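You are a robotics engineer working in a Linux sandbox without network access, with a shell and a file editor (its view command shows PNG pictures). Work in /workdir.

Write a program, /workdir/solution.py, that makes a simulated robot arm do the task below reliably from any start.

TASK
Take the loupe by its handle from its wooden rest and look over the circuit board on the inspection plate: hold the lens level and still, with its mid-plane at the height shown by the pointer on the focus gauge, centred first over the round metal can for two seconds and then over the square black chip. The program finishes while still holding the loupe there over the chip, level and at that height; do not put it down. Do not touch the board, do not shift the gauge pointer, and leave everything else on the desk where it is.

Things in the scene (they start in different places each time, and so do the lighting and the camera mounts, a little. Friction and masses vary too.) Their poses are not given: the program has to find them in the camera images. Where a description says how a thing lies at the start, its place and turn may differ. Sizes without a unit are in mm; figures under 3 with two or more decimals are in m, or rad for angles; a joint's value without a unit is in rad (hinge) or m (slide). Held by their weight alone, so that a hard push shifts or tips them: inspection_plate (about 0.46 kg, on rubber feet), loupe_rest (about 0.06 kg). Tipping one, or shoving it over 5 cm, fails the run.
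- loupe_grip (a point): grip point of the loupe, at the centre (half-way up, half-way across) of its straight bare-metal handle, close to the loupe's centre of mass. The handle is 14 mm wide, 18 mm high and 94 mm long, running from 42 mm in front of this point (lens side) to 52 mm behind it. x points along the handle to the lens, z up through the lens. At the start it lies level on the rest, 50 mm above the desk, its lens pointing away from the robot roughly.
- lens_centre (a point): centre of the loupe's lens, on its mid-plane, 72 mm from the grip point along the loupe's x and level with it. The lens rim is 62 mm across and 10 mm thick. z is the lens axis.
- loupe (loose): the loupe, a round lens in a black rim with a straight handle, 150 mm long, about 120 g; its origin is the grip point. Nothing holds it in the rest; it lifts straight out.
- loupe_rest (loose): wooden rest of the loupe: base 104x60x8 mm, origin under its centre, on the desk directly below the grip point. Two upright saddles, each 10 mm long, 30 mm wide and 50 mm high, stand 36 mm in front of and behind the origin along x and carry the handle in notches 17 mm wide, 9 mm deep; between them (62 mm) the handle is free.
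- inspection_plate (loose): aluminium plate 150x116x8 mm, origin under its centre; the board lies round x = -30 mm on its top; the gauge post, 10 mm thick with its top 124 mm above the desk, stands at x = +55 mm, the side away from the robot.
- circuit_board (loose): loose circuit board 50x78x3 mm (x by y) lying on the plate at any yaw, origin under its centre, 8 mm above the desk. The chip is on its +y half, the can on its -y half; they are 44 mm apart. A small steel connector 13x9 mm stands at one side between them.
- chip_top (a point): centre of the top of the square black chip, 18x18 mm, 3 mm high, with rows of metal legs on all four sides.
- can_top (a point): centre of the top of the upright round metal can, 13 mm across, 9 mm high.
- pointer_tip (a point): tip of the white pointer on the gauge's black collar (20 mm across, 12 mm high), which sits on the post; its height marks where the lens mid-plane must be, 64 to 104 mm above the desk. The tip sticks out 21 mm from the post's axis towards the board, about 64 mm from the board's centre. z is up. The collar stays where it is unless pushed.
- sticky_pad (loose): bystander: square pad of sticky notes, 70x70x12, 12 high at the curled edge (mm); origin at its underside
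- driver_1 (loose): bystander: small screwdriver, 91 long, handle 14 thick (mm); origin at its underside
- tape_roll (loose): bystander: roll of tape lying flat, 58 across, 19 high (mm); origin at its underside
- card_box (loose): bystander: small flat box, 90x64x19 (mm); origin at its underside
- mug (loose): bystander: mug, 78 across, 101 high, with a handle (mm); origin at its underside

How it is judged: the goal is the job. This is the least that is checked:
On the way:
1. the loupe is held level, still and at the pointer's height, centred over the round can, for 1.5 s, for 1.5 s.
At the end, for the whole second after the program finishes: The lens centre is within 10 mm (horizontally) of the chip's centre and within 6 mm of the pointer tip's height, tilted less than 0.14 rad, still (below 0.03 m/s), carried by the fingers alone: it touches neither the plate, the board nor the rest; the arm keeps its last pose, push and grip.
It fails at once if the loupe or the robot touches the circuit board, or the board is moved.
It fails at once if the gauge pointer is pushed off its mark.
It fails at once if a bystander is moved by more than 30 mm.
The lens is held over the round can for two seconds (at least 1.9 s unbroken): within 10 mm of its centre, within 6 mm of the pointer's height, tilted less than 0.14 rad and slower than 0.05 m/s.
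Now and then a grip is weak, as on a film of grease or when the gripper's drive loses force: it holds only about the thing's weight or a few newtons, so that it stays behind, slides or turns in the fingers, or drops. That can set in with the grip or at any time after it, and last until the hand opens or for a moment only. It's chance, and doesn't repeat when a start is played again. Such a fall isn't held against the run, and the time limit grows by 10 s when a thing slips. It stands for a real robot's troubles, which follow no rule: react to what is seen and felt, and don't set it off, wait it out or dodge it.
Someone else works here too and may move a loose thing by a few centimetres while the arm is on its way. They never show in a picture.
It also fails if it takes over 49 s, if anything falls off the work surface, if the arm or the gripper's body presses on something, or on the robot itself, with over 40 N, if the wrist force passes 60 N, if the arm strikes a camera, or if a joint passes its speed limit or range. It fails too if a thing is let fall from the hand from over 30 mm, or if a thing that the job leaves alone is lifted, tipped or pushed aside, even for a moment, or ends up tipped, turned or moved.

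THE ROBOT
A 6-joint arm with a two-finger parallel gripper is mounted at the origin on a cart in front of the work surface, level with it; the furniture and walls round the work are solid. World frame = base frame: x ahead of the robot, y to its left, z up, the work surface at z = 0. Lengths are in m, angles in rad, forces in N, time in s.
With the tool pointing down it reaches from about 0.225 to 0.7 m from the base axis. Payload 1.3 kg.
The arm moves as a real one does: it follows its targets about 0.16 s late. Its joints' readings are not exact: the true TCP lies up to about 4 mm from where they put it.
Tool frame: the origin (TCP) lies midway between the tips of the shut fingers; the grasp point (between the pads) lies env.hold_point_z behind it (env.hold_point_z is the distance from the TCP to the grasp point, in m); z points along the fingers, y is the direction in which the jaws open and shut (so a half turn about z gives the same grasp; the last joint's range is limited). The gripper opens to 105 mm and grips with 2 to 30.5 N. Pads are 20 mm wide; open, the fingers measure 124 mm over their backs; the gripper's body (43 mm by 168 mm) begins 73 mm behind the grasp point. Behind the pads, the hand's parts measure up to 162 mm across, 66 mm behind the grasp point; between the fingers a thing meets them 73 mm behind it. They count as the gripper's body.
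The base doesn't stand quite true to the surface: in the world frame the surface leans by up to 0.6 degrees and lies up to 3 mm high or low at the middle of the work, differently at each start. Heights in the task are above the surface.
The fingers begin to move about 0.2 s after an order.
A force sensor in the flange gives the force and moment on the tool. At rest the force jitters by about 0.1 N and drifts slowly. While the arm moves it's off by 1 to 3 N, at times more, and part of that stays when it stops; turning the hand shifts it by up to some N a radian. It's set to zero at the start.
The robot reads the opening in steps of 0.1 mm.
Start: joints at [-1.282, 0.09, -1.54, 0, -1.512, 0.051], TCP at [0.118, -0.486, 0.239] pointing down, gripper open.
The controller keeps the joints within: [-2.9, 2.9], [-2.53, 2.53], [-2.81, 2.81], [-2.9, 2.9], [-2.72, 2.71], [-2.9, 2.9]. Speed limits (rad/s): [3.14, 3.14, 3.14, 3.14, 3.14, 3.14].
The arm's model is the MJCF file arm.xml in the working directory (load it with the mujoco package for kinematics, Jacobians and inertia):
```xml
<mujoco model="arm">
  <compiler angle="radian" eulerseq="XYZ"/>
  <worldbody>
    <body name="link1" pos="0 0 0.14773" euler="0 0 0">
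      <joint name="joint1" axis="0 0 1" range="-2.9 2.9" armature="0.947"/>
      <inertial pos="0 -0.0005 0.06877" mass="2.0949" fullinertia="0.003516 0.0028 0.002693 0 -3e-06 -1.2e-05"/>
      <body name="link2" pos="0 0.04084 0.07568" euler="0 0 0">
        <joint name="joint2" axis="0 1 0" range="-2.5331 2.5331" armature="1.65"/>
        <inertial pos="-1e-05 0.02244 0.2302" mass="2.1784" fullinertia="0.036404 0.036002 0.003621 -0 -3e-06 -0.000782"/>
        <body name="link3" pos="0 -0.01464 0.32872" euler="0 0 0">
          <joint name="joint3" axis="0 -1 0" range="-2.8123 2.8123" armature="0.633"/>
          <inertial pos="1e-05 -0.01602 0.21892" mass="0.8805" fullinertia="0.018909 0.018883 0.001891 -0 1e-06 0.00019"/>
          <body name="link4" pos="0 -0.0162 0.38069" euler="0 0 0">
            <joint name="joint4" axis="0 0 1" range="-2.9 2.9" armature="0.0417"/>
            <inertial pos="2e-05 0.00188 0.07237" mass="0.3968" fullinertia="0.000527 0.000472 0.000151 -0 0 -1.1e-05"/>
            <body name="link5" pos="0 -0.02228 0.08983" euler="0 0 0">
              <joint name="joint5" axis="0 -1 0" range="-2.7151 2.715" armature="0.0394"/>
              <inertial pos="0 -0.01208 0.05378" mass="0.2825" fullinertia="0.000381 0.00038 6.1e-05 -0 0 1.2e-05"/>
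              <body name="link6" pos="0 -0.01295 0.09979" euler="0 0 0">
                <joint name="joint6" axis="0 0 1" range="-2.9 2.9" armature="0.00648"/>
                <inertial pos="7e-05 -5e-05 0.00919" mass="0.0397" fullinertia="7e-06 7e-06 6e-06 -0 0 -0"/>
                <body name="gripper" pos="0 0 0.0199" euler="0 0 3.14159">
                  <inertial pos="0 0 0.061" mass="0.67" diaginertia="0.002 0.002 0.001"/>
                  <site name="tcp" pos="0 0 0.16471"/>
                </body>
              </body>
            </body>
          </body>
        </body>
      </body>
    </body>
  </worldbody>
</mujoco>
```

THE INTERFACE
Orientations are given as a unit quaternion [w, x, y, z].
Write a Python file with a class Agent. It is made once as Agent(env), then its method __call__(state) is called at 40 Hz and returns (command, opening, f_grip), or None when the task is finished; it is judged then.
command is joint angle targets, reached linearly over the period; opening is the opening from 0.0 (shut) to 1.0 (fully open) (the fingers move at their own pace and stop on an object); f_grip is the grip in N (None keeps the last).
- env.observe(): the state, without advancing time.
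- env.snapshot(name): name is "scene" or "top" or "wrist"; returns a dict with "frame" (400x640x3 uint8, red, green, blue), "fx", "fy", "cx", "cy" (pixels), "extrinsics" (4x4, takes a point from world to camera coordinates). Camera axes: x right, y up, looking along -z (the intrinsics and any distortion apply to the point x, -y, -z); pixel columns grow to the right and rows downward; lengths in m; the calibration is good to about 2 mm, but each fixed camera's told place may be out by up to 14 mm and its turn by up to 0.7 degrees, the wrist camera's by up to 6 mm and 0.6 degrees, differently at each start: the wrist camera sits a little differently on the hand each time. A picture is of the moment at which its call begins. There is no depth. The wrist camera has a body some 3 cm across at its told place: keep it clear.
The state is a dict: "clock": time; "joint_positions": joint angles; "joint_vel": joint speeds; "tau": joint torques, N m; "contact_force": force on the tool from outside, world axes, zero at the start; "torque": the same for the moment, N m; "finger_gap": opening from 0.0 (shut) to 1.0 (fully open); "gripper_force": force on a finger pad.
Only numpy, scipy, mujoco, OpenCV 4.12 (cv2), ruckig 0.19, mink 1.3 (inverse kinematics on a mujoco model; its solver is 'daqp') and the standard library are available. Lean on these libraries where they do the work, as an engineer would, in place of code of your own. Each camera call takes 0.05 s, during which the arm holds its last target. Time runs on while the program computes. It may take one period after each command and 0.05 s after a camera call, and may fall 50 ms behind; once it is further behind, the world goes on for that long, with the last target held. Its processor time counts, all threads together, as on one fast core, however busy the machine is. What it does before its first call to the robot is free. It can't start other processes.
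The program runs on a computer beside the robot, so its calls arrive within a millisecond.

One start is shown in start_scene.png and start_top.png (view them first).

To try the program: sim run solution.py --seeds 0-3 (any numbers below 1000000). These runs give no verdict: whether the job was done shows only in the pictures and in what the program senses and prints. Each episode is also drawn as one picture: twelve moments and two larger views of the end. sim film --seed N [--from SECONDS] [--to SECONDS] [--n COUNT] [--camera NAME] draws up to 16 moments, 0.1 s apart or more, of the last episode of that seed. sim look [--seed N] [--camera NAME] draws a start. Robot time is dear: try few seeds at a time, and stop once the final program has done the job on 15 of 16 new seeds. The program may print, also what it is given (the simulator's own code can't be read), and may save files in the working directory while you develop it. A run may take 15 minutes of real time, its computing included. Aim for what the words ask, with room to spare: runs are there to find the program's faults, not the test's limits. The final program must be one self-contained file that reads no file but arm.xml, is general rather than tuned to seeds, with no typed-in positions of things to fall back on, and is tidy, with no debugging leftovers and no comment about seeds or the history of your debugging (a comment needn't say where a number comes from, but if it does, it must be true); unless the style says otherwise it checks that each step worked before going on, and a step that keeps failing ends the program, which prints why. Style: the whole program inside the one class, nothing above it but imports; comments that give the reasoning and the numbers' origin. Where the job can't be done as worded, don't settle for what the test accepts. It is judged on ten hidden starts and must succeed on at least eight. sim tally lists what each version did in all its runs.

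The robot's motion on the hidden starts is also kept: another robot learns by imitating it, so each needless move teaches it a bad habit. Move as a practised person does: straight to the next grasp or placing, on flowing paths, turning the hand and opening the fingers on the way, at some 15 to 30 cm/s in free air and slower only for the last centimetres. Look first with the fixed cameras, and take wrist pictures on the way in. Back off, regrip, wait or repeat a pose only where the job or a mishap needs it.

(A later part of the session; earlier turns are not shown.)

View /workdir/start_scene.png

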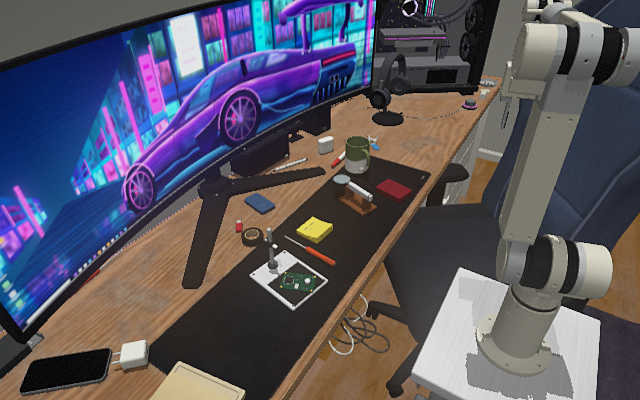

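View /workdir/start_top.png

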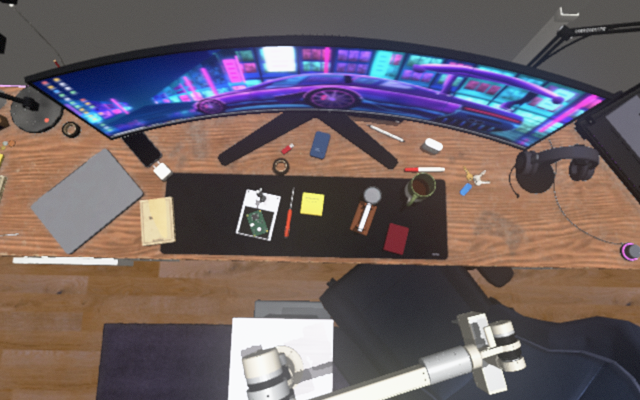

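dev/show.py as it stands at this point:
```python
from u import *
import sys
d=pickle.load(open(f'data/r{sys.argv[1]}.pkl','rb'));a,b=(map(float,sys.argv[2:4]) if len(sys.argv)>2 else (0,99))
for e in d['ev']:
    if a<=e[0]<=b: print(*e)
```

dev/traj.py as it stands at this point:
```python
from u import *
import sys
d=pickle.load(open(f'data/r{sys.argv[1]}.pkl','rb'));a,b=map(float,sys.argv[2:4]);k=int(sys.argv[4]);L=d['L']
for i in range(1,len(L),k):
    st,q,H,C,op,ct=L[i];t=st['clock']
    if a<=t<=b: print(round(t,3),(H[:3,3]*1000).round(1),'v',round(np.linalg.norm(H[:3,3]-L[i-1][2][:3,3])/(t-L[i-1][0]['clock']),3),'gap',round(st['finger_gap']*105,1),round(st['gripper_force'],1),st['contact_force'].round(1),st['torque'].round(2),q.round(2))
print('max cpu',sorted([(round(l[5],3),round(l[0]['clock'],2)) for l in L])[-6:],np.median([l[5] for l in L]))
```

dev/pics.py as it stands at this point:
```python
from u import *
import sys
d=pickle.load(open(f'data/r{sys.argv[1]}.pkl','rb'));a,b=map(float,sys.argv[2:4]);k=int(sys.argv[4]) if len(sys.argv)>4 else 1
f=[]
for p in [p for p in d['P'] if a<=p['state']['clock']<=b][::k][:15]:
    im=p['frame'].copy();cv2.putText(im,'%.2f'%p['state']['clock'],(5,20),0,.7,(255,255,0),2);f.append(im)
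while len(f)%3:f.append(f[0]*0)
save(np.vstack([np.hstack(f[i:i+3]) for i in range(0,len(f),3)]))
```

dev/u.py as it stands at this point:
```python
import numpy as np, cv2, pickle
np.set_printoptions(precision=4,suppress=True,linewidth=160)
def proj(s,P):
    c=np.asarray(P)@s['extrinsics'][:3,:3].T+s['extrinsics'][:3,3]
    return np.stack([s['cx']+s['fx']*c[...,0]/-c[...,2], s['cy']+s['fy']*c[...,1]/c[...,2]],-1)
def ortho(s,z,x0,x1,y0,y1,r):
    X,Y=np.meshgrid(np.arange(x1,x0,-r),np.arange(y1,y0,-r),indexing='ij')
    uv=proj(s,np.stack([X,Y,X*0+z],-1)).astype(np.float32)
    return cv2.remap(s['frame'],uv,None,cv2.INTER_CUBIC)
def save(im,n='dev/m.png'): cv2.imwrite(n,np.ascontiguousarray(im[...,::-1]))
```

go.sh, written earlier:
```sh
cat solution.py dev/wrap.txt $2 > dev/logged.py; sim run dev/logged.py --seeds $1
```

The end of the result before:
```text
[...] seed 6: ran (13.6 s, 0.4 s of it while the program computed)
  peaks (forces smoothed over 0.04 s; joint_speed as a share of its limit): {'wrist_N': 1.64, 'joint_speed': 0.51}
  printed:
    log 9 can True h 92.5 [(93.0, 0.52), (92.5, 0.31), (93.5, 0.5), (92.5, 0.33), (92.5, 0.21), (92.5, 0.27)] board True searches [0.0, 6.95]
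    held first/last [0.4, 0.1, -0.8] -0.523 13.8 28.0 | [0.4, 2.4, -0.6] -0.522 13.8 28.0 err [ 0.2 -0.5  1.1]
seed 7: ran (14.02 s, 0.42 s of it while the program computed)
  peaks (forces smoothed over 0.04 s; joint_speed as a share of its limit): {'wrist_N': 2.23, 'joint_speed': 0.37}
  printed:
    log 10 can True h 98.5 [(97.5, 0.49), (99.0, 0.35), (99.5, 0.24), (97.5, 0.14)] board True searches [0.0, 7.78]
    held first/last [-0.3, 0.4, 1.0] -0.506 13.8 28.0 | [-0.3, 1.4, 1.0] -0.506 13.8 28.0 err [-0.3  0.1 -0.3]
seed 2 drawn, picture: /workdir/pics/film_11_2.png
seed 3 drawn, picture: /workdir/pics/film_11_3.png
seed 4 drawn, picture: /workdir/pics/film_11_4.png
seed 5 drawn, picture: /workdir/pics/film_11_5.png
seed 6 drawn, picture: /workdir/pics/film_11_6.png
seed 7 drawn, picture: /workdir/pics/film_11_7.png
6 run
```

```bash
cd /workdir; cat > dev/inj1.txt <<'E'
    def inject(s,r):
        if s.held is None or s.hand()[2,3]<.07 and not hasattr(s,'t0'): return r
        s.t0=getattr(s,'t0',s.now());t=s.now()-s.t0
        if t<.6: return r[0],r[1],2.
        return r[0],min(.1325+.002*(t-.6),.14),2.
E
sh dev/go.sh 5 dev/inj1.txt; python dev/show.py 11 3 20 | grep held; python dev/traj.py 11 3.5 7 3 | cut -c1-130
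```

```text
seed 5: ran (10.27 s, 0.42 s of it while the program computed)
  peaks (forces smoothed over 0.04 s; joint_speed as a share of its limit): {'wrist_N': 1.88, 'joint_speed': 0.29}
  printed:
    recover at 6.5
    Stopped at 8.9 s: slip
    log 11 can False h 85.5 [(85.0, 0.42), (85.5, 0.38), (86.0, 0.48)] board True searches [0.0, 5.9]
    held first/last [-0.8, 0.3, 1.0] -0.513 13.8 28.0 | [-0.8, 0.4, 2.2] -0.497 14.5 0.0 err [-16.2 -32.5  46.8]
seed 5 drawn, picture: /workdir/pics/film_12_5.png
1 run
4.65 held True [-0.8, 0.3, 1.0] -0.513 13.8 28.0
5.1 held True [-0.3, 0.1, 0.7] -0.505 13.8 20.0
5.3 held True [-0.5, 0.1, 1.0] -0.506 14.0 2.0
5.5 held True [-0.5, 0.2, 1.1] -0.506 14.0 2.0
5.7 held True [-0.5, 0.2, 1.2] -0.505 14.0 2.0
5.9 held True [-0.5, 0.2, 1.4] -0.504 14.0 2.0
6.1 held True [-0.5, 0.9, 1.2] -0.506 14.0 2.0
6.3 held True [-0.8, 0.4, 2.2] -0.497 14.0 1.0
6.5 held False [-0.8, 0.4, 2.2] -0.497 14.0 0.0
6.7 held False [-0.8, 0.4, 2.2] -0.497 14.1 0.0
6.9 held False [-0.8, 0.4, 2.2] -0.497 14.1 0.0
7.1 held False [-0.8, 0.4, 2.2] -0.497 14.1 0.0
7.3 held False [-0.8, 0.4, 2.2] -0.497 14.2 0.0
7.5 held False [-0.8, 0.4, 2.2] -0.497 14.2 0.0
7.7 held False [-0.8, 0.4, 2.2] -0.497 14.2 0.0
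7.9 held False [-0.8, 0.4, 2.2] -0.497 14.4 0.0
8.1 held False [-0.8, 0.4, 2.2] -0.497 14.4 0.0
8.3 held False [-0.8, 0.4, 2.2] -0.497 14.4 0.0
8.5 held False [-0.8, 0.4, 2.2] -0.497 14.4 0.0
8.7 held False [-0.8, 0.4, 2.2] -0.497 14.5 0.0
3.55 [470.4  19.1 166.5] v 0.248 gap 50.0 0.0 [-5.1 -4.1 -3.1] [-0.25  0.67  0.14] [ 0.25 -0.32 -2.27 -0.25 -0.72  0.48]
3.625 [469.7  32.4 156.9] v 0.213 gap 50.0 0.0 [-6.4 -3.6 -3.5] [-0.28  0.64  0.14] [ 0.27 -0.3  -2.29 -0.28 -0.68  0.54]
3.75 [468.   48.9 137.9] v 0.199 gap 50.0 0.0 [-6.1 -4.5 -3.2] [-0.31  0.74  0.18] [ 0.29 -0.27 -2.31 -0.32 -0.64  0.6 ]
3.825 [467.5  54.5 126.2] v 0.177 gap 50.0 0.0 [-5.8 -4.1 -3.1] [-0.29  0.64  0.15] [ 0.29 -0.23 -2.33 -0.35 -0.59  0.64]
3.95 [466.5  58.7 101.8] v 0.21 gap 50.0 0.0 [-6.8 -3.3 -2.9] [-0.28  0.73  0.16] [ 0.28 -0.21 -2.34 -0.36 -0.55  0.64]
4.025 [465.8  59.5  88.7] v 0.165 gap 50.0 0.0 [-4.1 -4.2 -2.5] [-0.31  0.64  0.11] [ 0.27 -0.2  -2.35 -0.34 -0.52  0.6 ]
4.15 [464.5  60.8  72.5] v 0.101 gap 50.0 0.0 [-5.8 -4.  -3.6] [-0.33  0.65  0.11] [ 0.27 -0.19 -2.36 -0.33 -0.49  0.57]
4.225 [464.4  61.   66.5] v 0.076 gap 50.0 0.0 [-5.2 -3.8 -2.9] [-0.33  0.66  0.14] [ 0.26 -0.18 -2.36 -0.33 -0.48  0.56]
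4.3 [463.9  60.6  60.7] v 0.078 gap 50.0 0.0 [-6.6 -4.  -2. ] [-0.33  0.67  0.14] [ 0.27 -0.18 -2.36 -0.33 -0.48  0.57]
4.375 [462.9  59.9  55.8] v 0.058 gap 50.0 0.0 [-4.7 -4.8 -2.4] [-0.35  0.63  0.12] [ 0.27 -0.18 -2.36 -0.33 -0.48  0.57]
4.45 [462.3  59.5  53.2] v 0.024 gap 45.1 0.0 [-5.  -3.1 -1.8] [-0.27  0.62  0.13] [ 0.27 -0.18 -2.36 -0.33 -0.48  0.57]
4.525 [462.1  59.3  52.4] v 0.007 gap 30.7 0.0 [-5.3 -3.8 -1.9] [-0.3   0.6   0.13] [ 0.27 -0.18 -2.36 -0.33 -0.48  0.57]
4.6 [462.1  59.2  52.2] v 0.003 gap 14.2 1.0 [-6.1 -7.  -0.1] [-0.74  0.52 -0.08] [ 0.27 -0.18 -2.36 -0.33 -0.48  0.57]
4.725 [462.2  59.3  52.2] v 0.0 gap 13.8 28.0 [-5.5 -3.8 -0.7] [-0.27  0.57  0.15] [ 0.27 -0.18 -2.36 -0.33 -0.48  0.57]
4.8 [462.2  59.3  52.2] v 0.001 gap 13.8 28.0 [-5.5 -3.5 -0.7] [-0.24  0.54  0.15] [ 0.27 -0.19 -2.36 -0.33 -0.49  0.56]
4.875 [462.1  59.2  52.2] v 0.003 gap 13.8 20.4 [-4.8 -3.7 -1. ] [-0.27  0.39  0.15] [ 0.27 -0.2  -2.36 -0.32 -0.51  0.55]
4.95 [460.4  58.6  51.8] v 0.032 gap 13.8 20.0 [-5.4 -3.1 -2.3] [-0.27  0.57  0.17] [ 0.27 -0.21 -2.35 -0.31 -0.52  0.54]
5.025 [458.5  57.9  53.2] v 0.038 gap 13.8 20.0 [-4.8 -2.6 -3.9] [-0.26  0.67  0.12] [ 0.27 -0.22 -2.35 -0.3  -0.54  0.53]
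5.1 [457.6  57.6  57.1] v 0.067 gap 13.8 20.0 [-5.1 -2.6 -4.7] [-0.33  0.73  0.12] [ 0.27 -0.26 -2.33 -0.28 -0.59  0.5 ]
5.225 [459.   57.6  71.9] v 0.136 gap 13.8 20.0 [-5.1 -4.2 -3.5] [-0.31  0.69  0.14] [ 0.27 -0.29 -2.32 -0.26 -0.63  0.49]
5.3 [459.2  57.4  83.2] v 0.162 gap 14.0 2.0 [-4.8 -4.7 -6. ] [-0.36  0.73  0.13] [ 0.27 -0.32 -2.29 -0.24 -0.69  0.46]
5.425 [460.3  57.4 105.9] v 0.176 gap 14.0 2.0 [-5.7 -4.  -4.9] [-0.37  0.72  0.15] [ 0.26 -0.34 -2.27 -0.23 -0.73  0.44]
5.5 [460.3  57.5 118.7] v 0.174 gap 14.0 2.0 [-5.8 -3.6 -4.1] [-0.35  0.74  0.12] [ 0.23 -0.34 -2.24 -0.18 -0.76  0.36]
5.625 [462.9  55.4 139.4] v 0.145 gap 14.0 2.0 [-5.8 -3.6 -4.3] [-0.34  0.72  0.17] [ 0.2  -0.34 -2.23 -0.15 -0.76  0.3 ]
5.7 [464.7  51.3 146.9] v 0.111 gap 14.0 2.0 [-4.5 -4.3 -3.5] [-0.35  0.65  0.12] [ 0.14 -0.33 -2.22 -0.09 -0.76  0.18]
5.825 [468.2  38.  152.4] v 0.12 gap 14.0 2.0 [-5.6 -3.8 -1.9] [-0.28  0.71  0.18] [ 0.09 -0.33 -2.21 -0.06 -0.75  0.11]
5.9 [470.2  27.  154.2] v 0.168 gap 14.0 2.0 [-5.6 -3.8 -3. ] [-0.31  0.69  0.15] [ 0.02 -0.32 -2.2  -0.03 -0.75  0.05]
6.025 [473.4   1.8 155.3] v 0.199 gap 14.0 2.0 [-5.4 -4.2 -4.2] [-0.32  0.69  0.17] [-0.02 -0.31 -2.2  -0.02 -0.75  0.04]
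6.1 [474.6 -15.3 155.4] v 0.24 gap 14.0 2.0 [-6.4 -3.6 -3.7] [-0.34  0.77  0.18] [-0.09 -0.3  -2.19 -0.02 -0.75  0.04]
6.225 [475.2 -46.5 155.5] v 0.226 gap 14.0 1.5 [-6.1 -3.  -3.7] [-0.25  0.73  0.17] [-0.13 -0.3  -2.19 -0.02 -0.75  0.04]
6.3 [474.5 -64.6 155.4] v 0.248 gap 14.0 1.0 [-6.9 -3.  -4.3] [-0.26  0.73  0.13] [-0.19 -0.28 -2.19 -0.02 -0.73  0.04]
6.425 [472.3 -95.3 153.6] v 0.219 gap 14.0 0.0 [-4.8 -2.4 -3.9] [-0.19  0.61  0.14] [-0.21 -0.26 -2.19 -0.02 -0.71  0.04]
6.5 [ 471.  -111.3  150.6] v 0.216 gap 14.0 0.0 [-3.7 -3.4 -3.1] [-0.2   0.57  0.11] [-0.24 -0.23 -2.19 -0.02 -0.68  0.04]
6.625 [ 469.4 -133.2  141.6] v 0.156 gap 14.0 0.0 [-4.5 -2.  -2.6] [-0.23  0.62  0.1 ] [-0.25 -0.22 -2.2  -0.02 -0.66  0.04]
6.7 [ 469.9 -141.1  134.9] v 0.134 gap 14.1 0.0 [-5.  -2.2 -0.7] [-0.2   0.58  0.09] [-0.24 -0.22 -2.21 -0.02 -0.65  0.04]
6.825 [ 468.1 -145.3  120.7] v 0.098 gap 14.1 0.0 [-5.6 -2.8 -3.7] [-0.17  0.64  0.11] [-0.24 -0.22 -2.21 -0.02 -0.66  0.04]
6.9 [ 467.2 -145.2  116.8] v 0.031 gap 14.1 0.0 [-5.7 -2.3 -3.7] [-0.18  0.68  0.14] [-0.24 -0.24 -2.2  -0.02 -0.68  0.04]
max cpu [(0.008, 5.5), (0.008, 6.1), (0.009, 5.7), (0.009, 6.3), (0.043, 5.9), (0.489, 0.0)] 0.0
```

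```bash
cd /workdir; python dev/pics.py 11 6.2 7.4; python - <<'E'
import sys;sys.path.insert(0,'dev')
from u import *
L=pickle.load(open('data/r11.pkl','rb'))['L']
L=[l for l in L if 4.3<l[0]['clock']<5.4];q0=L[14][1];H0=L[14][3]
for st,q,H,C,op,ct in L: print(round(st['clock'],3),((q-q0)*1000).round(0),((st['joint_positions']-q0)*1000).round(0),((C-H0)[:3,3]*1000).round(1),((H-H0)[:3,3]*1000).round(1),st['gripper_force'],st['contact_force'].round(1))
E
```

View /workdir/dev/m.png

```text
4.325 [-0.  2. -0. -1.  2.  0.] [  5. -10.   7.  -2. -14.   8.] [ 0.1  0.  -0.6] [2.  1.5 6.9] 0.0 [-4.9 -3.8 -2.2]
4.35 [-0.  1. -0. -1.  2.  1.] [  3.  -8.   5.  -1. -10.   5.] [ 0.   0.  -0.6] [1.6 1.2 5.2] 0.0 [-5.  -3.4 -1.9]
4.375 [-0.  1. -0. -1.  2.  1.] [ 3. -5.  4. -0. -7.  3.] [ 0.   0.  -0.6] [1.3 1.  3.8] 0.0 [-4.7 -4.8 -2.4]
4.4 [-0.  1. -0. -1.  2.  1.] [ 2. -3.  3. -0. -4.  2.] [ 0.   0.  -0.6] [1.  0.8 2.7] 0.0 [-4.5 -4.3 -2. ]
4.425 [-0.  1. -0. -1.  2.  1.] [ 1. -2.  2. -0. -3.  2.] [ 0.   0.  -0.6] [0.8 0.7 1.9] 0.0 [-4.3 -4.1 -2.1]
4.45 [-0.  1. -0. -1.  2.  1.] [ 1. -1.  2. -0. -1.  1.] [ 0.   0.  -0.6] [0.6 0.6 1.3] 0.0 [-5.  -3.1 -1.8]
4.475 [-0.  1. -0. -1.  2.  1.] [ 1. -1.  1. -0. -1.  1.] [ 0.   0.  -0.6] [0.5 0.5 0.9] 0.0 [-5.4 -2.9 -2.2]
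4.5 [-0.  1. -0. -1.  2.  1.] [ 1. -0.  1. -0.  0.  1.] [ 0.   0.  -0.6] [0.5 0.5 0.7] 0.0 [-5.1 -3.3 -2.2]
4.525 [-0.  1. -0. -1.  2.  1.] [ 1. -0.  1. -0.  1.  1.] [ 0.   0.  -0.6] [0.5 0.4 0.5] 0.0 [-5.3 -3.8 -1.9]
4.55 [-0.  1. -0. -1.  2.  1.] [ 1.  0.  1. -0.  1.  1.] [ 0.   0.  -0.6] [0.5 0.4 0.4] 0.0 [-5.2 -4.  -2.1]
4.575 [-0.  1. -0. -1.  2.  1.] [ 0.  0.  1. -0.  1.  1.] [ 0.   0.  -0.6] [0.4 0.4 0.3] 0.0 [-5.  -3.9 -1.9]
4.6 [-0.  1. -0. -1.  2.  1.] [ 0.  0.  0. -0.  1.  1.] [ 0.   0.  -0.6] [0.4 0.3 0.3] 1.0473948048456805 [-6.1 -7.  -0.1]
4.625 [-0.  1. -0. -1.  2.  1.] [ 0.  0.  1. -0.  2.  1.] [ 0.   0.  -0.6] [0.5 0.4 0.3] 27.990342378616333 [-4.6 -3.8 -1.5]
4.65 [-0.  1. -0. -1.  1.  1.] [ 0.  0.  1. -0.  2.  1.] [ 0.   0.  -0.4] [0.5 0.4 0.3] 27.992458641529083 [-5.2 -3.7 -1.3]
4.725 [0. 0. 0. 0. 0. 0.] [ 0.  0.  1. -0.  2.  1.] [0. 0. 0.] [0.5 0.4 0.3] 27.99213409423828 [-5.5 -3.8 -0.7]
4.75 [ 0. -2.  1.  1. -2. -2.] [ 0.  0.  1. -0.  2.  1.] [0.  0.  0.8] [0.5 0.4 0.3] 27.9926535487175 [-5.6 -3.7 -0.5]
4.775 [ 0. -4.  1.  3. -5. -4.] [ 0.  0.  1. -0.  2.  1.] [0.  0.  1.9] [0.5 0.4 0.3] 27.992724180221558 [-5.6 -3.6 -0.4]
4.8 [ 0. -8.  2.  6. -9. -6.] [ 0.  0.  1. -0.  2.  1.] [0.  0.  3.3] [0.5 0.4 0.3] 27.992778718471527 [-5.5 -3.5 -0.7]
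4.825 [  0. -11.   3.   8. -14.  -9.] [ 0.  0.  1. -0.  2.  1.] [0.  0.  4.7] [0.6 0.4 0.3] 23.573471903800964 [-5.  -3.4 -1. ]
4.85 [  0. -14.   4.  11. -18. -12.] [ 0.  0.  1. -0.  2.  0.] [0.  0.  6.2] [0.6 0.4 0.3] 21.14184468984604 [-5.  -3.5 -1.1]
4.875 [  0. -18.   6.  13. -22. -15.] [ 0.  0.  1. -0.  1. -1.] [0.  0.  7.7] [0.5 0.3 0.3] 20.36546766757965 [-4.8 -3.7 -1. ]
4.9 [  1. -21.   7.  16. -27. -18.] [ 0.  0.  1.  1. -0. -2.] [0.  0.  9.2] [0.2 0.2 0.2] 20.106240212917328 [-4.  -3.1 -0.6]
4.925 [  1. -24.   8.  18. -31. -20.] [ 0. -0.  1.  3. -3. -4.] [ 0.   0.  10.8] [-0.5 -0.  -0.1] 20.017761290073395 [-5.1 -3.2 -1.5]
4.95 [  1. -28.   9.  21. -36. -23.] [ 0. -1.  1.  5. -7. -6.] [ 0.   0.  12.4] [-1.2 -0.3 -0.1] 19.988025426864624 [-5.4 -3.1 -2.3]
4.975 [  1. -32.  11.  24. -41. -27.] [  0.  -3.   0.   7. -11.  -8.] [ 0.   0.  14.3] [-2.1 -0.6  0. ] 19.977547824382782 [-6.2 -3.2 -4.3]
5.0 [  1. -37.  12.  27. -47. -30.] [  0.  -6.   0.   9. -15. -10.] [ 0.   0.  16.6] [-2.8 -0.8  0.4] 19.973952770233154 [-6.1 -3.6 -3.9]
5.025 [  1. -43.  15.  31. -55. -35.] [  0.  -9.   0.  11. -19. -13.] [ 0.   0.  19.3] [-3.2 -1.   1.3] 19.972807466983795 [-4.8 -2.6 -3.9]
5.05 [  1. -50.  17.  36. -64. -40.] [  0. -12.   0.  14. -23. -16.] [ 0.   0.  22.6] [-3.6 -1.1  2.3] 19.97235506772995 [-5.4 -2.5 -4.3]
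5.075 [  1. -66.  24.  46. -86. -52.] [  0. -16.   1.  16. -28. -18.] [ 0.   0.  30.4] [-3.9 -1.3  3.5] 19.972440898418427 [-5.6 -2.6 -4.6]
5.1 [   2.  -83.   33.   56. -111.  -64.] [  0. -20.   2.  19. -33. -21.] [ 0.   0.  39.2] [-4.  -1.3  5.2] 19.9718114733696 [-5.1 -2.6 -4.7]
5.175 [   2.  -91.   37.   61. -123.  -70.] [  0. -37.   8.  30. -54. -34.] [ 0.   0.  43.7] [-3.7 -1.4 13.1] 19.971968829631805 [-5.2 -4.5 -3.8]
5.2 [   2.  -99.   42.   66. -135.  -76.] [  0. -43.  11.  34. -61. -38.] [ 0.   0.  48.2] [-3.1 -1.3 16.6] 19.972001910209656 [-5.1 -3.8 -3.4]
5.225 [   2. -107.   47.   70. -147.  -81.] [  0. -49.  14.  37. -69. -43.] [ 0.   0.  52.7] [-2.7 -1.3 19.9] 19.971808791160583 [-5.1 -4.2 -3.5]
5.25 [   2. -115.   51.   74. -160.  -86.] [  0. -56.  18.  42. -79. -48.] [ 0.   0.  57.2] [-2.6 -1.4 23.4] 2.001339979469776 [-5.1 -3.4 -4.2]
5.275 [   2. -129.   62.   82. -184.  -96.] [  0. -64.  21.  47. -90. -53.] [ 0.   0.  66.2] [-2.5 -1.4 27.2] 2.000027932226658 [-5.3 -4.3 -4.7]
5.3 [   2. -142.   73.   90. -208. -106.] [   0.  -71.   25.   51. -101.  -59.] [ 0.1 -0.1 75.3] [-2.4 -1.5 31.2] 2.000150755047798 [-4.8 -4.7 -6. ]
5.375 [   1. -148.   80.   95. -220. -113.] [   0.  -96.   38.   65. -137.  -76.] [ 0.4 -0.3 79.8] [-2.1 -1.6 44.8] 1.9998354837298393 [-6.3 -3.4 -4.9]
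```

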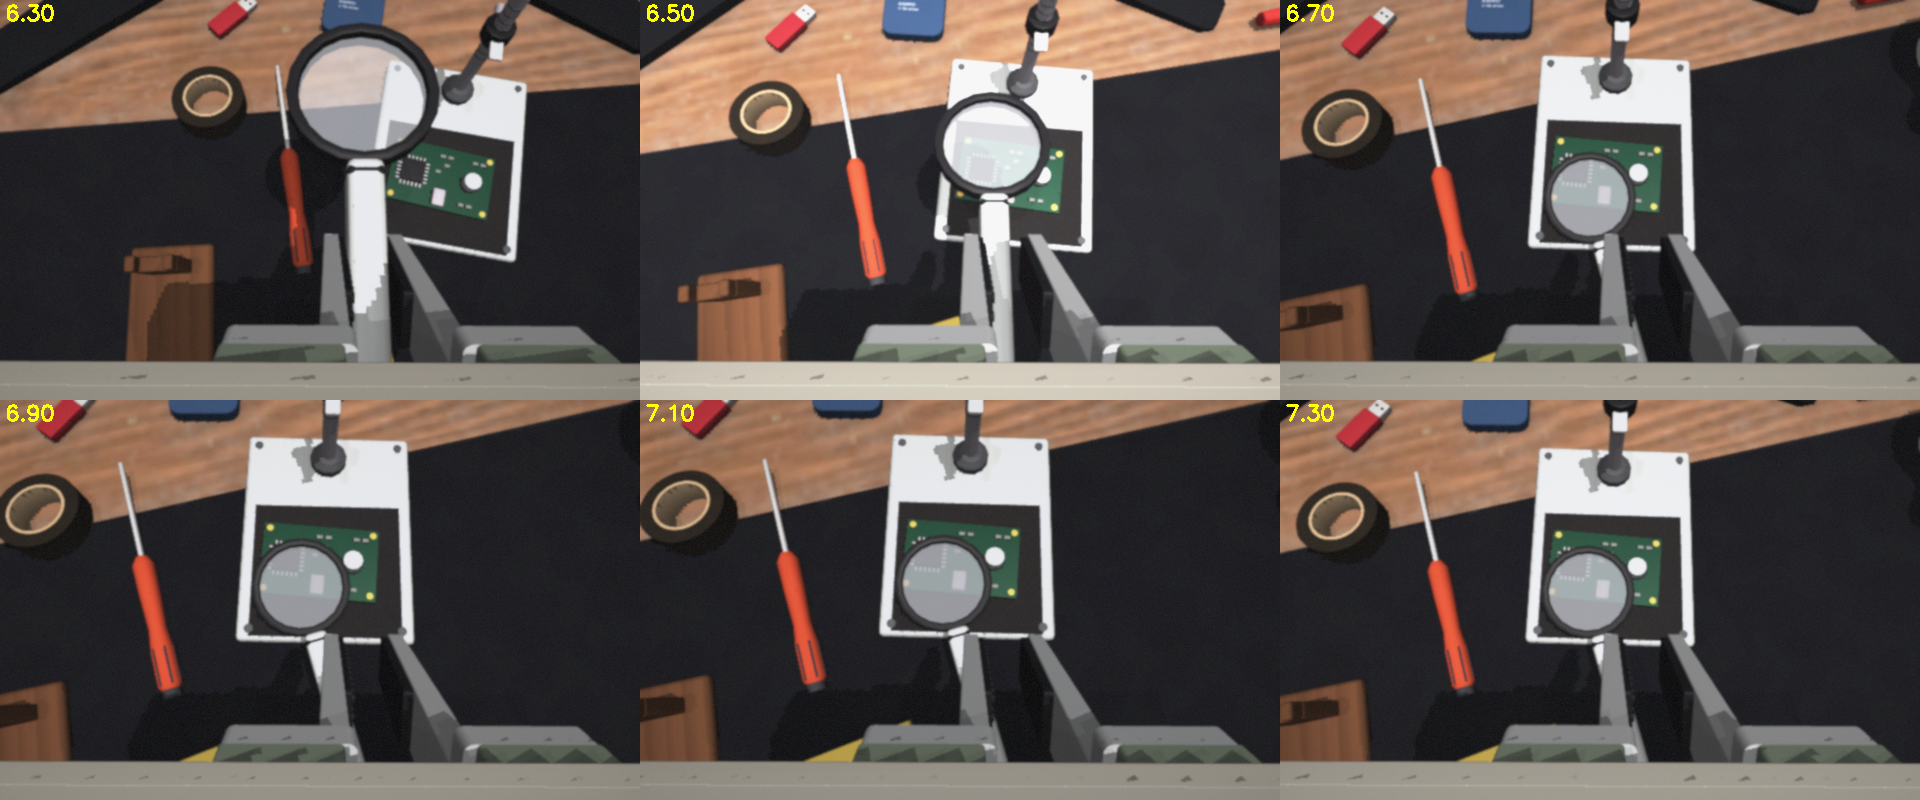

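```bash
cd /workdir; python - <<'E'
import sys;sys.path.insert(0,'dev')
from u import *
for n in range(3,12):
    d=pickle.load(open(f'data/r{n}.pkl','rb'));L=d['L'];tg=[e[0] for e in d['ev'] if e[1]=='held'][0]
    f=np.array([l[0]['gripper_force'] for l in L if l[0]['clock']>tg]);print(n,f.min().round(1),f.max().round(1))
    P=np.array([l[2][:3,3] for l in L if l[0]['clock']<tg+.05]);g=P[-1]
    k=[i for i in range(len(P)) if P[i,2]-g[2]<.08][0];print('  approach off',np.linalg.norm((P[k::5]-g)[:,:2],axis=1).round(4)*1000,'z',((P[k::5]-g)[:,2]*1000).round(0))
    H=[l[2] for l in L if l[0]['clock']>tg];yaw=np.arctan2(H[0][1,0],H[0][0,0]);D=np.array([h[:3,3]-H[0][:3,3] for h in H[:40]]);D=D[D[:,2]<.01]
    print('  lift lateral',abs(D[:,:2]@[-np.sin(yaw),np.cos(yaw)]).max().round(4),'shares',{m:min(e[4] for e in d['ev'] if e[1]=='fit' and e[2]==m and e[0]>tg and e[4]>.3) for m in('loupe_edges','plate_edges','board_edges')},'mount',d['mount'][:3,3])
E
sim tally | tail -3
```

```text
3 28.0 28.0
  approach off [5.8 0.9 1.1 1.4 0.9 0.2] z [80. 45. 15.  5.  1.  0.]
  lift lateral 0.003 shares {'loupe_edges': np.float64(0.93), 'plate_edges': np.float64(0.82), 'board_edges': np.float64(1.0)} mount [-0.002   0.0018 -0.0026]
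4 28.0 28.0
  approach off [13.7 17.7  8.6  4.2  1.3  0.3  0.8  0.2  0. ] z [76. 50. 42. 43. 34. 10.  1. -0.  0.]
  lift lateral 0.0033 shares {'loupe_edges': np.float64(0.83), 'plate_edges': np.float64(0.94), 'board_edges': np.float64(1.0)} mount [-0.0011 -0.0042 -0.002 ]
5 28.0 28.0
  approach off [9.4 1.7 0.8 0.6 0.3 0.3] z [79. 48. 20.  8.  2.  0.]
  lift lateral 0.0039 shares {'loupe_edges': np.float64(0.85), 'plate_edges': np.float64(0.43), 'board_edges': np.float64(0.98)} mount [ 0.0015  0.0001 -0.0035]
6 28.0 28.0
  approach off [8.4 3.7 2.6 2.4 1.2 0.2 0. ] z [77. 44. 20. 11.  3.  1.  0.]
  lift lateral 0.0022 shares {'loupe_edges': np.float64(0.87), 'plate_edges': np.float64(0.94), 'board_edges': np.float64(1.0)} mount [0.0053 0.0013 0.0014]
7 28.0 28.0
  approach off [7.  2.2 2.3 2.6 1.8 0.9 0.2] z [80. 46. 20.  7.  1.  0.  0.]
  lift lateral 0.0007 shares {'loupe_edges': np.float64(0.9), 'plate_edges': np.float64(0.93), 'board_edges': np.float64(1.0)} mount [ 0.0025 -0.0001  0.0035]
8 28.0 28.0
  approach off [4.7 2.4 2.6 2.  0.8 0.3 0. ] z [76. 42. 17.  8.  2.  0.  0.]
  lift lateral 0.0024 shares {'loupe_edges': np.float64(0.95), 'plate_edges': np.float64(0.49), 'board_edges': np.float64(0.82)} mount [-0.0033  0.0007 -0.0004]
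9 28.0 28.0
  approach off [12.1  4.3  3.3  3.4  2.1  2.8  2.9  2.6  2.1  0.9  0. ] z [76. 44. 26. 18. 21. 18. 12.  7.  1. -0.  0.]
  lift lateral 0.001 shares {'loupe_edges': np.float64(0.83), 'plate_edges': np.float64(0.94), 'board_edges': np.float64(1.0)} mount [ 0.001   0.0017 -0.0053]
10 28.0 28.0
  approach off [17.2  8.8  4.7  1.8  0.9  0.7  0.3  0. ] z [78. 54. 37. 25. 13.  3.  0. -0.]
  lift lateral 0.0017 shares {'loupe_edges': np.float64(0.88), 'plate_edges': np.float64(0.95), 'board_edges': np.float64(1.0)} mount [ 0.0011 -0.0018 -0.0025]
11 0.0 28.0
  approach off [8.4 3.9 2.8 2.5 0.7 0.1 0. ] z [78. 45. 20. 10.  2.  0.  0.]
  lift lateral 0.0019 shares {'loupe_edges': np.float64(0.82), 'plate_edges': np.float64(0.96), 'board_edges': np.float64(1.0)} mount [0.0053 0.0013 0.0014]
version 4, dev/logged.py: 6 runs, on seeds 2-7; peak wrist force 4 N, highest fall 0 mm, largest shift of a thing to be left alone 0 mm
version 5, dev/logged.py: 1 runs, on seeds 5; peak wrist force 2 N, highest fall 93 mm, largest shift of a thing to be left alone 1 mm
The program as it stands hasn't run.
```

```bash
cd /workdir; python dev/show.py 9 2 6 | head -20; python dev/show.py 10 2 6.2 | head -20;python dev/show.py 5 7 8; python dev/pics.py 9 3.4 5.3
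```

View /workdir/dev/m.png

```text
3.73 fit loupe_edges [426.1, 95.4, 52.3, 0.5, -1.2, -381.2] 0.79
3.92 fit loupe_edges [429.2, 101.8, 52.1, -4.6, -2.8, -488.8] 1.0
4.12 fit loupe_edges [429.2, 101.3, 52.5, -4.5, -3.1, -487.3] 0.96
4.33 fit loupe_edges [429.0, 100.9, 52.6, -2.9, -2.7, -482.5] 0.89
4.53 fit loupe_edges [429.0, 100.8, 52.6, -3.3, -2.2, -481.7] 0.82
4.72 fit loupe_edges [429.1, 100.9, 52.5, -3.2, -2.7, -484.2] 0.85
5.33 fit loupe_edges [428.9, 100.5, 53.4, 1.2, 3.5, -484.3] 0.88
5.33 held True [0.4, 0.1, -0.8] -0.523 13.8 28.0
5.75 fit loupe_edges [428.0, 100.3, 60.9, -1.0, 8.2, -484.5] 0.88
5.75 held True [0.5, 0.0, -0.9] -0.524 13.8 28.0
5.95 fit loupe_edges [428.6, 100.5, 84.3, 2.0, 5.8, -484.7] 0.88
5.95 held True [0.5, 0.1, -0.9] -0.524 13.8 28.0
3.9 fit loupe_edges [549.2, 216.2, 56.9, 4.2, -3.5, 159.7] 0.98
4.1 fit loupe_edges [547.7, 224.8, 56.9, 2.5, -0.0, 36.4] 1.0
4.3 fit loupe_edges [547.4, 224.5, 56.1, 1.1, -0.2, 38.3] 0.98
4.5 fit loupe_edges [547.3, 224.8, 55.5, 1.8, -0.5, 29.9] 0.97
4.7 fit loupe_edges [547.5, 223.8, 55.0, 2.3, -3.8, 39.3] 1.0
4.9 fit loupe_edges [547.6, 223.7, 55.0, 2.9, -5.5, 39.5] 1.0
5.1 fit loupe_edges [547.6, 223.6, 55.0, -0.8, -5.9, 39.7] 1.0
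5.7 fit loupe_edges [548.0, 223.0, 54.3, -1.0, -14.8, 42.9] 0.92
5.7 held True [-0.3, 0.4, 1.0] -0.506 13.8 28.0
6.17 fit loupe_edges [544.4, 220.8, 61.1, -7.6, -3.5, 48.8] 0.88
6.17 held True [-0.3, 0.8, 1.0] -0.506 13.8 28.0
7.17 fit loupe_edges [476.1, 62.0, 154.8, 8.2, -2.5, 84.2] 0.97
7.17 held True [-0.7, 0.1, 2.0] -0.504 13.8 28.0
7.37 fit loupe_edges [475.8, 12.1, 154.9, 8.4, -3.9, -16.8] 0.95
7.37 held True [-0.7, 0.1, 2.0] -0.504 13.8 28.0
7.37 fit plate_edges [496.5, -205.3, -2.2, -0.5, 0.2, -219.4] 0.43
7.37 search [500.9, -186.8, 0.1, 0.0, 0.0, -201.4] 0.37
7.37 fit plate_edges [500.7, -187.3, -2.3, 0.9, 2.0, -214.8] 0.95
7.37 pointer 58.0 0.0 0.0
7.57 fit loupe_edges [470.1, -37.7, 154.8, 7.8, -5.4, -122.4] 0.97
7.57 held True [-0.8, 0.1, 2.1] -0.503 13.8 28.0
7.57 fit plate_edges [501.4, -188.1, -2.9, 4.9, -5.4, -213.2] 0.95
7.57 pointer 92.0 0.24 0.1
7.57 fit board_edges [486.3, -192.5, 5.0, -7.2, -7.9, 2797.2] 0.98
7.57 search [486.1, -192.3, 5.0, 0.0, 0.0, 2754.4] 0.72
7.57 fit board_edges [486.3, -192.5, 5.0, -0.2, -0.7, 2795.2] 0.98
7.77 fit loupe_edges [457.8, -87.2, 154.8, 7.4, -5.2, -207.4] 0.85
7.77 held True [-0.8, 1.5, 2.1] -0.503 13.8 28.0
7.77 fit plate_edges [502.1, -188.6, -3.1, 6.2, -3.7, -215.3] 0.95
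7.77 pointer 92.0 0.24 0.12
7.77 fit board_edges [487.0, -193.0, 4.9, -4.6, -9.0, 2797.5] 0.98
7.97 fit loupe_edges [443.1, -124.5, 147.2, 6.7, -13.6, -307.2] 0.92
7.97 held True [-1.2, 0.5, 3.1] -0.493 13.8 28.0
7.97 fit plate_edges [502.6, -188.6, -2.6, 2.3, -2.6, -213.5] 0.98
7.97 pointer 92.5 0.0 0.0
```

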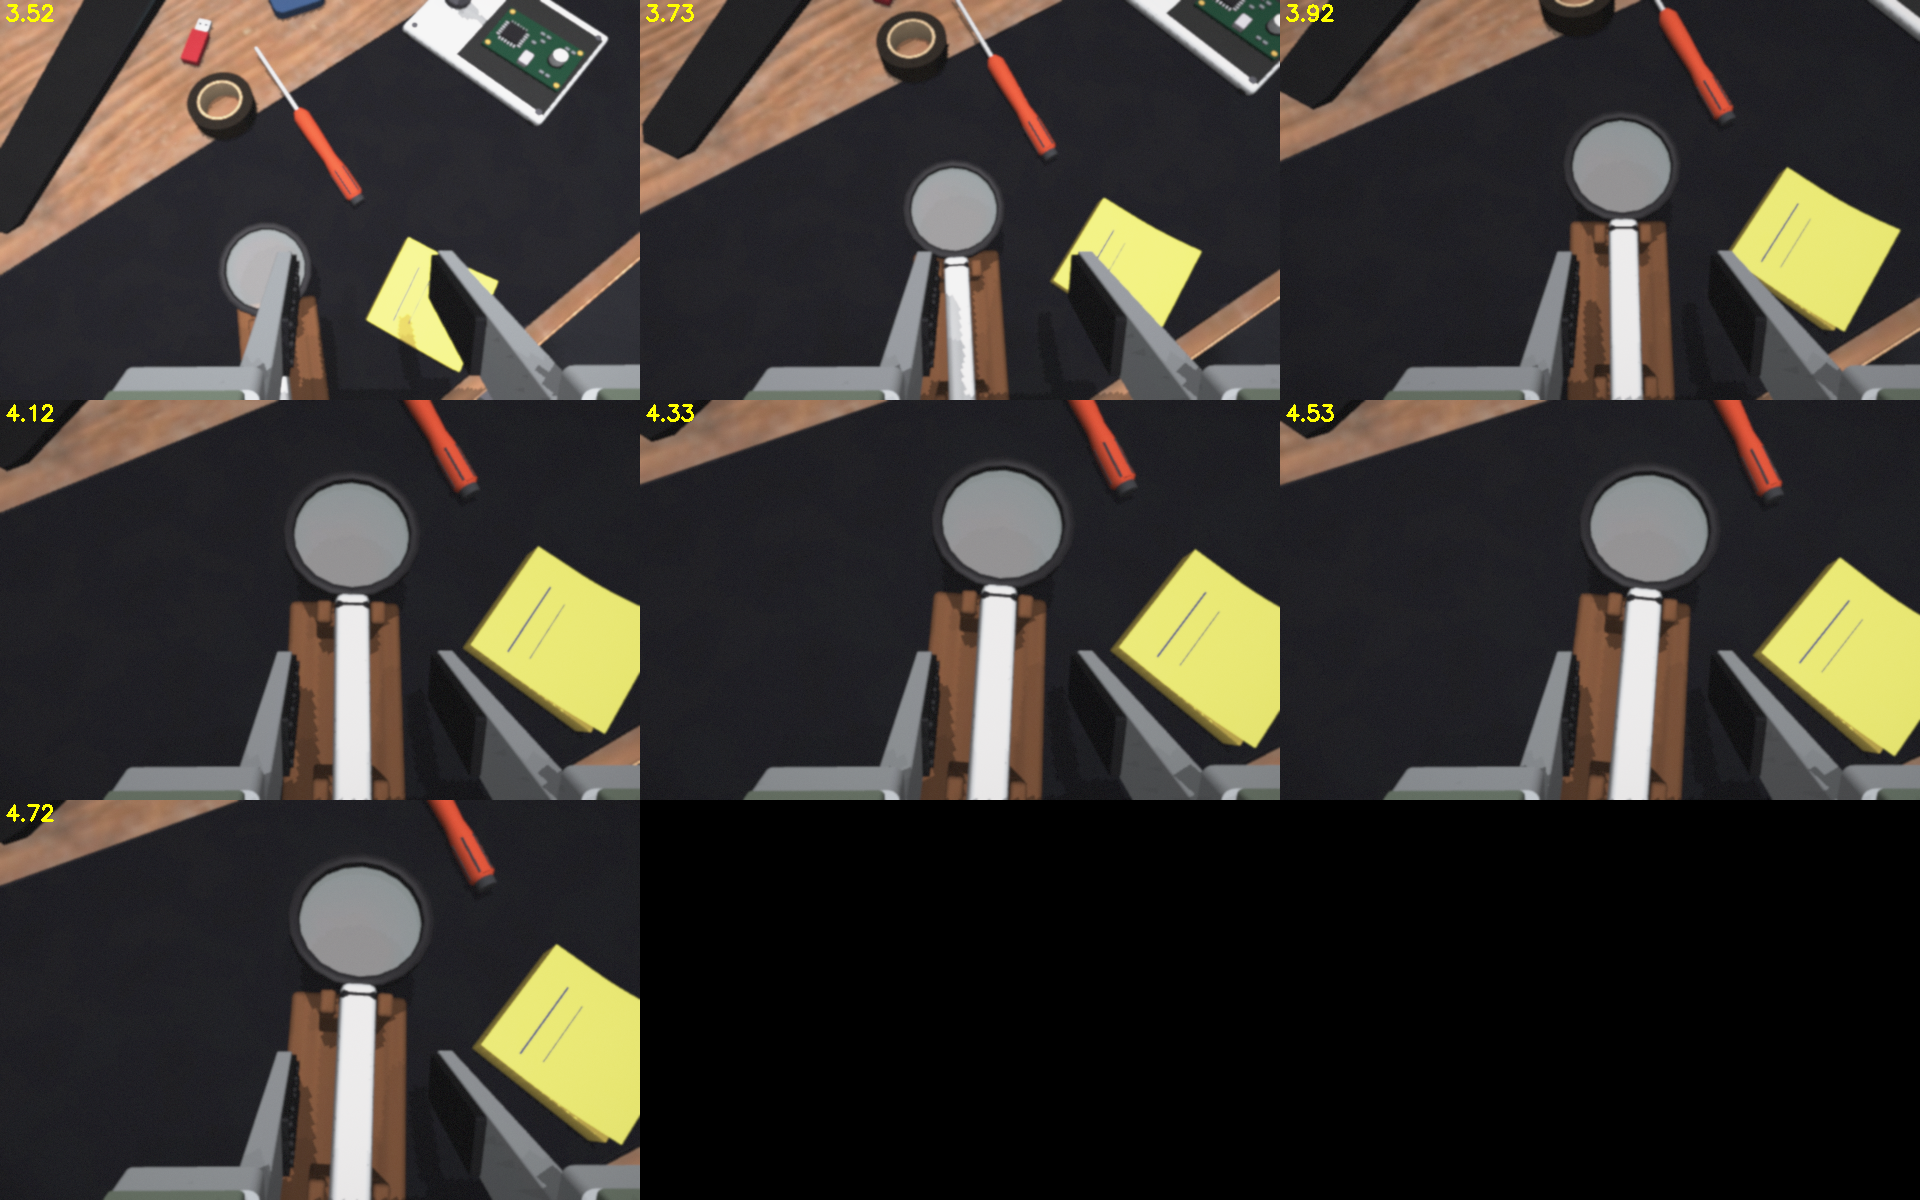

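```bash
cd /workdir; python - <<'E'
import sys;sys.path.insert(0,'dev')
from u import *
L=pickle.load(open('data/r9.pkl','rb'))['L']
y=lambda h:round(np.arctan2(h[0,1],-h[1,1]),3)
for st,q,H,C,op,ct in [l for l in L if 3.5<l[0]['clock']<5.4][::2]: print(round(st['clock'],3),(C[:3,3]*1000).round(1),y(C),(H[:3,3]*1000).round(1),y(H),q.round(2))
E
```

```text
3.525 [433.9  82.5 138.9] -0.521 [445.8  36.7 178. ] -0.628 [ 0.5  -0.28 -2.25 -0.54 -0.96  1.29]
3.625 [431.8  88.2 130.3] -0.508 [441.   59.9 162.7] -0.575 [ 0.51 -0.27 -2.26 -0.55 -0.94  1.3 ]
3.675 [430.3  92.3 121.3] -0.498 [438.8  68.9 155.2] -0.555 [ 0.52 -0.26 -2.27 -0.56 -0.92  1.32]
3.725 [428.5  96.3 101.5] -0.488 [436.6  77.1 147. ] -0.536 [ 0.53 -0.23 -2.3  -0.59 -0.87  1.36]
3.825 [428.   96.7  92. ] -0.487 [432.5  89.  128.5] -0.508 [ 0.53 -0.21 -2.31 -0.6  -0.85  1.37]
3.875 [427.9  96.6  83.5] -0.485 [431.3  92.5 119.8] -0.499 [ 0.53 -0.2  -2.32 -0.61 -0.83  1.39]
3.925 [427.5  96.3  72.1] -0.468 [430.6  94.8 110.5] -0.494 [ 0.53 -0.19 -2.33 -0.62 -0.79  1.39]
4.025 [427.4  96.3  69.3] -0.453 [429.   96.4  91.7] -0.486 [ 0.52 -0.19 -2.34 -0.63 -0.78  1.38]
4.075 [427.5  96.6  68.4] -0.436 [428.4  96.8  84.5] -0.479 [ 0.52 -0.19 -2.35 -0.62 -0.77  1.36]
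4.125 [427.7  97.3  71.4] -0.402 [427.9  97.5  78.9] -0.468 [ 0.51 -0.21 -2.35 -0.61 -0.76  1.32]
4.225 [427.8  97.6  73.5] -0.389 [427.3  98.   72.4] -0.44 [ 0.51 -0.21 -2.35 -0.6  -0.76  1.29]
4.275 [427.9  97.9  74.7] -0.381 [427.1  97.8  70.8] -0.424 [ 0.51 -0.22 -2.35 -0.6  -0.76  1.28]
4.325 [428.1  98.5  73.5] -0.379 [426.9  97.8  70.6] -0.409 [ 0.51 -0.22 -2.35 -0.6  -0.75  1.28]
4.425 [428.2  98.7  72.5] -0.386 [427.5  98.5  72.9] -0.388 [ 0.51 -0.21 -2.35 -0.6  -0.75  1.3 ]
4.475 [428.3  99.   71. ] -0.398 [427.9  98.8  73.5] -0.383 [ 0.52 -0.2  -2.35 -0.61 -0.76  1.32]
4.525 [428.5  99.5  67. ] -0.431 [428.   98.9  73.5] -0.383 [ 0.52 -0.18 -2.34 -0.63 -0.76  1.37]
4.625 [428.6  99.7  65.9] -0.448 [427.9  98.3  71.8] -0.399 [ 0.53 -0.17 -2.34 -0.63 -0.77  1.39]
4.675 [428.6  99.8  65. ] -0.463 [427.4  97.8  69.6] -0.412 [ 0.53 -0.16 -2.33 -0.64 -0.78  1.41]
4.725 [428.8 100.2  60.3] -0.481 [427.1  97.7  67.7] -0.426 [ 0.53 -0.15 -2.33 -0.65 -0.78  1.45]
4.825 [428.8 100.3  56.9] -0.483 [427.3  98.2  64.7] -0.455 [ 0.53 -0.14 -2.33 -0.65 -0.77  1.46]
4.875 [428.9 100.5  54.1] -0.483 [427.6  98.5  63.2] -0.466 [ 0.53 -0.13 -2.33 -0.66 -0.76  1.46]
4.925 [428.9 100.6  52.8] -0.482 [427.7  98.5  61. ] -0.474 [ 0.53 -0.13 -2.33 -0.66 -0.76  1.47]
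4.975 [429.  100.7  52.5] -0.483 [427.6  98.5  58.1] -0.479 [ 0.54 -0.13 -2.33 -0.66 -0.76  1.47]
5.025 [429.1 100.9  52.5] -0.484 [427.7  98.7  55.6] -0.482 [ 0.54 -0.13 -2.33 -0.66 -0.76  1.47]
5.075 [429.1 100.9  52.5] -0.484 [427.7  99.   53.7] -0.483 [ 0.54 -0.12 -2.33 -0.66 -0.76  1.47]
5.125 [429.1 100.9  52.5] -0.484 [427.8  99.3  52.7] -0.484 [ 0.54 -0.12 -2.33 -0.66 -0.76  1.47]
5.175 [429.1 100.9  52.5] -0.484 [428.2  99.7  52.4] -0.484 [ 0.54 -0.12 -2.33 -0.66 -0.76  1.47]
5.225 [429.1 100.9  52.5] -0.484 [428.5 100.1  52.4] -0.484 [ 0.54 -0.12 -2.33 -0.66 -0.76  1.47]
5.275 [429.1 100.9  52.5] -0.484 [428.8 100.5  52.5] -0.484 [ 0.54 -0.12 -2.33 -0.66 -0.76  1.47]
5.325 [429.1 100.9  52.7] -0.484 [428.9 100.6  52.5] -0.484 [ 0.54 -0.13 -2.33 -0.66 -0.76  1.47]
```

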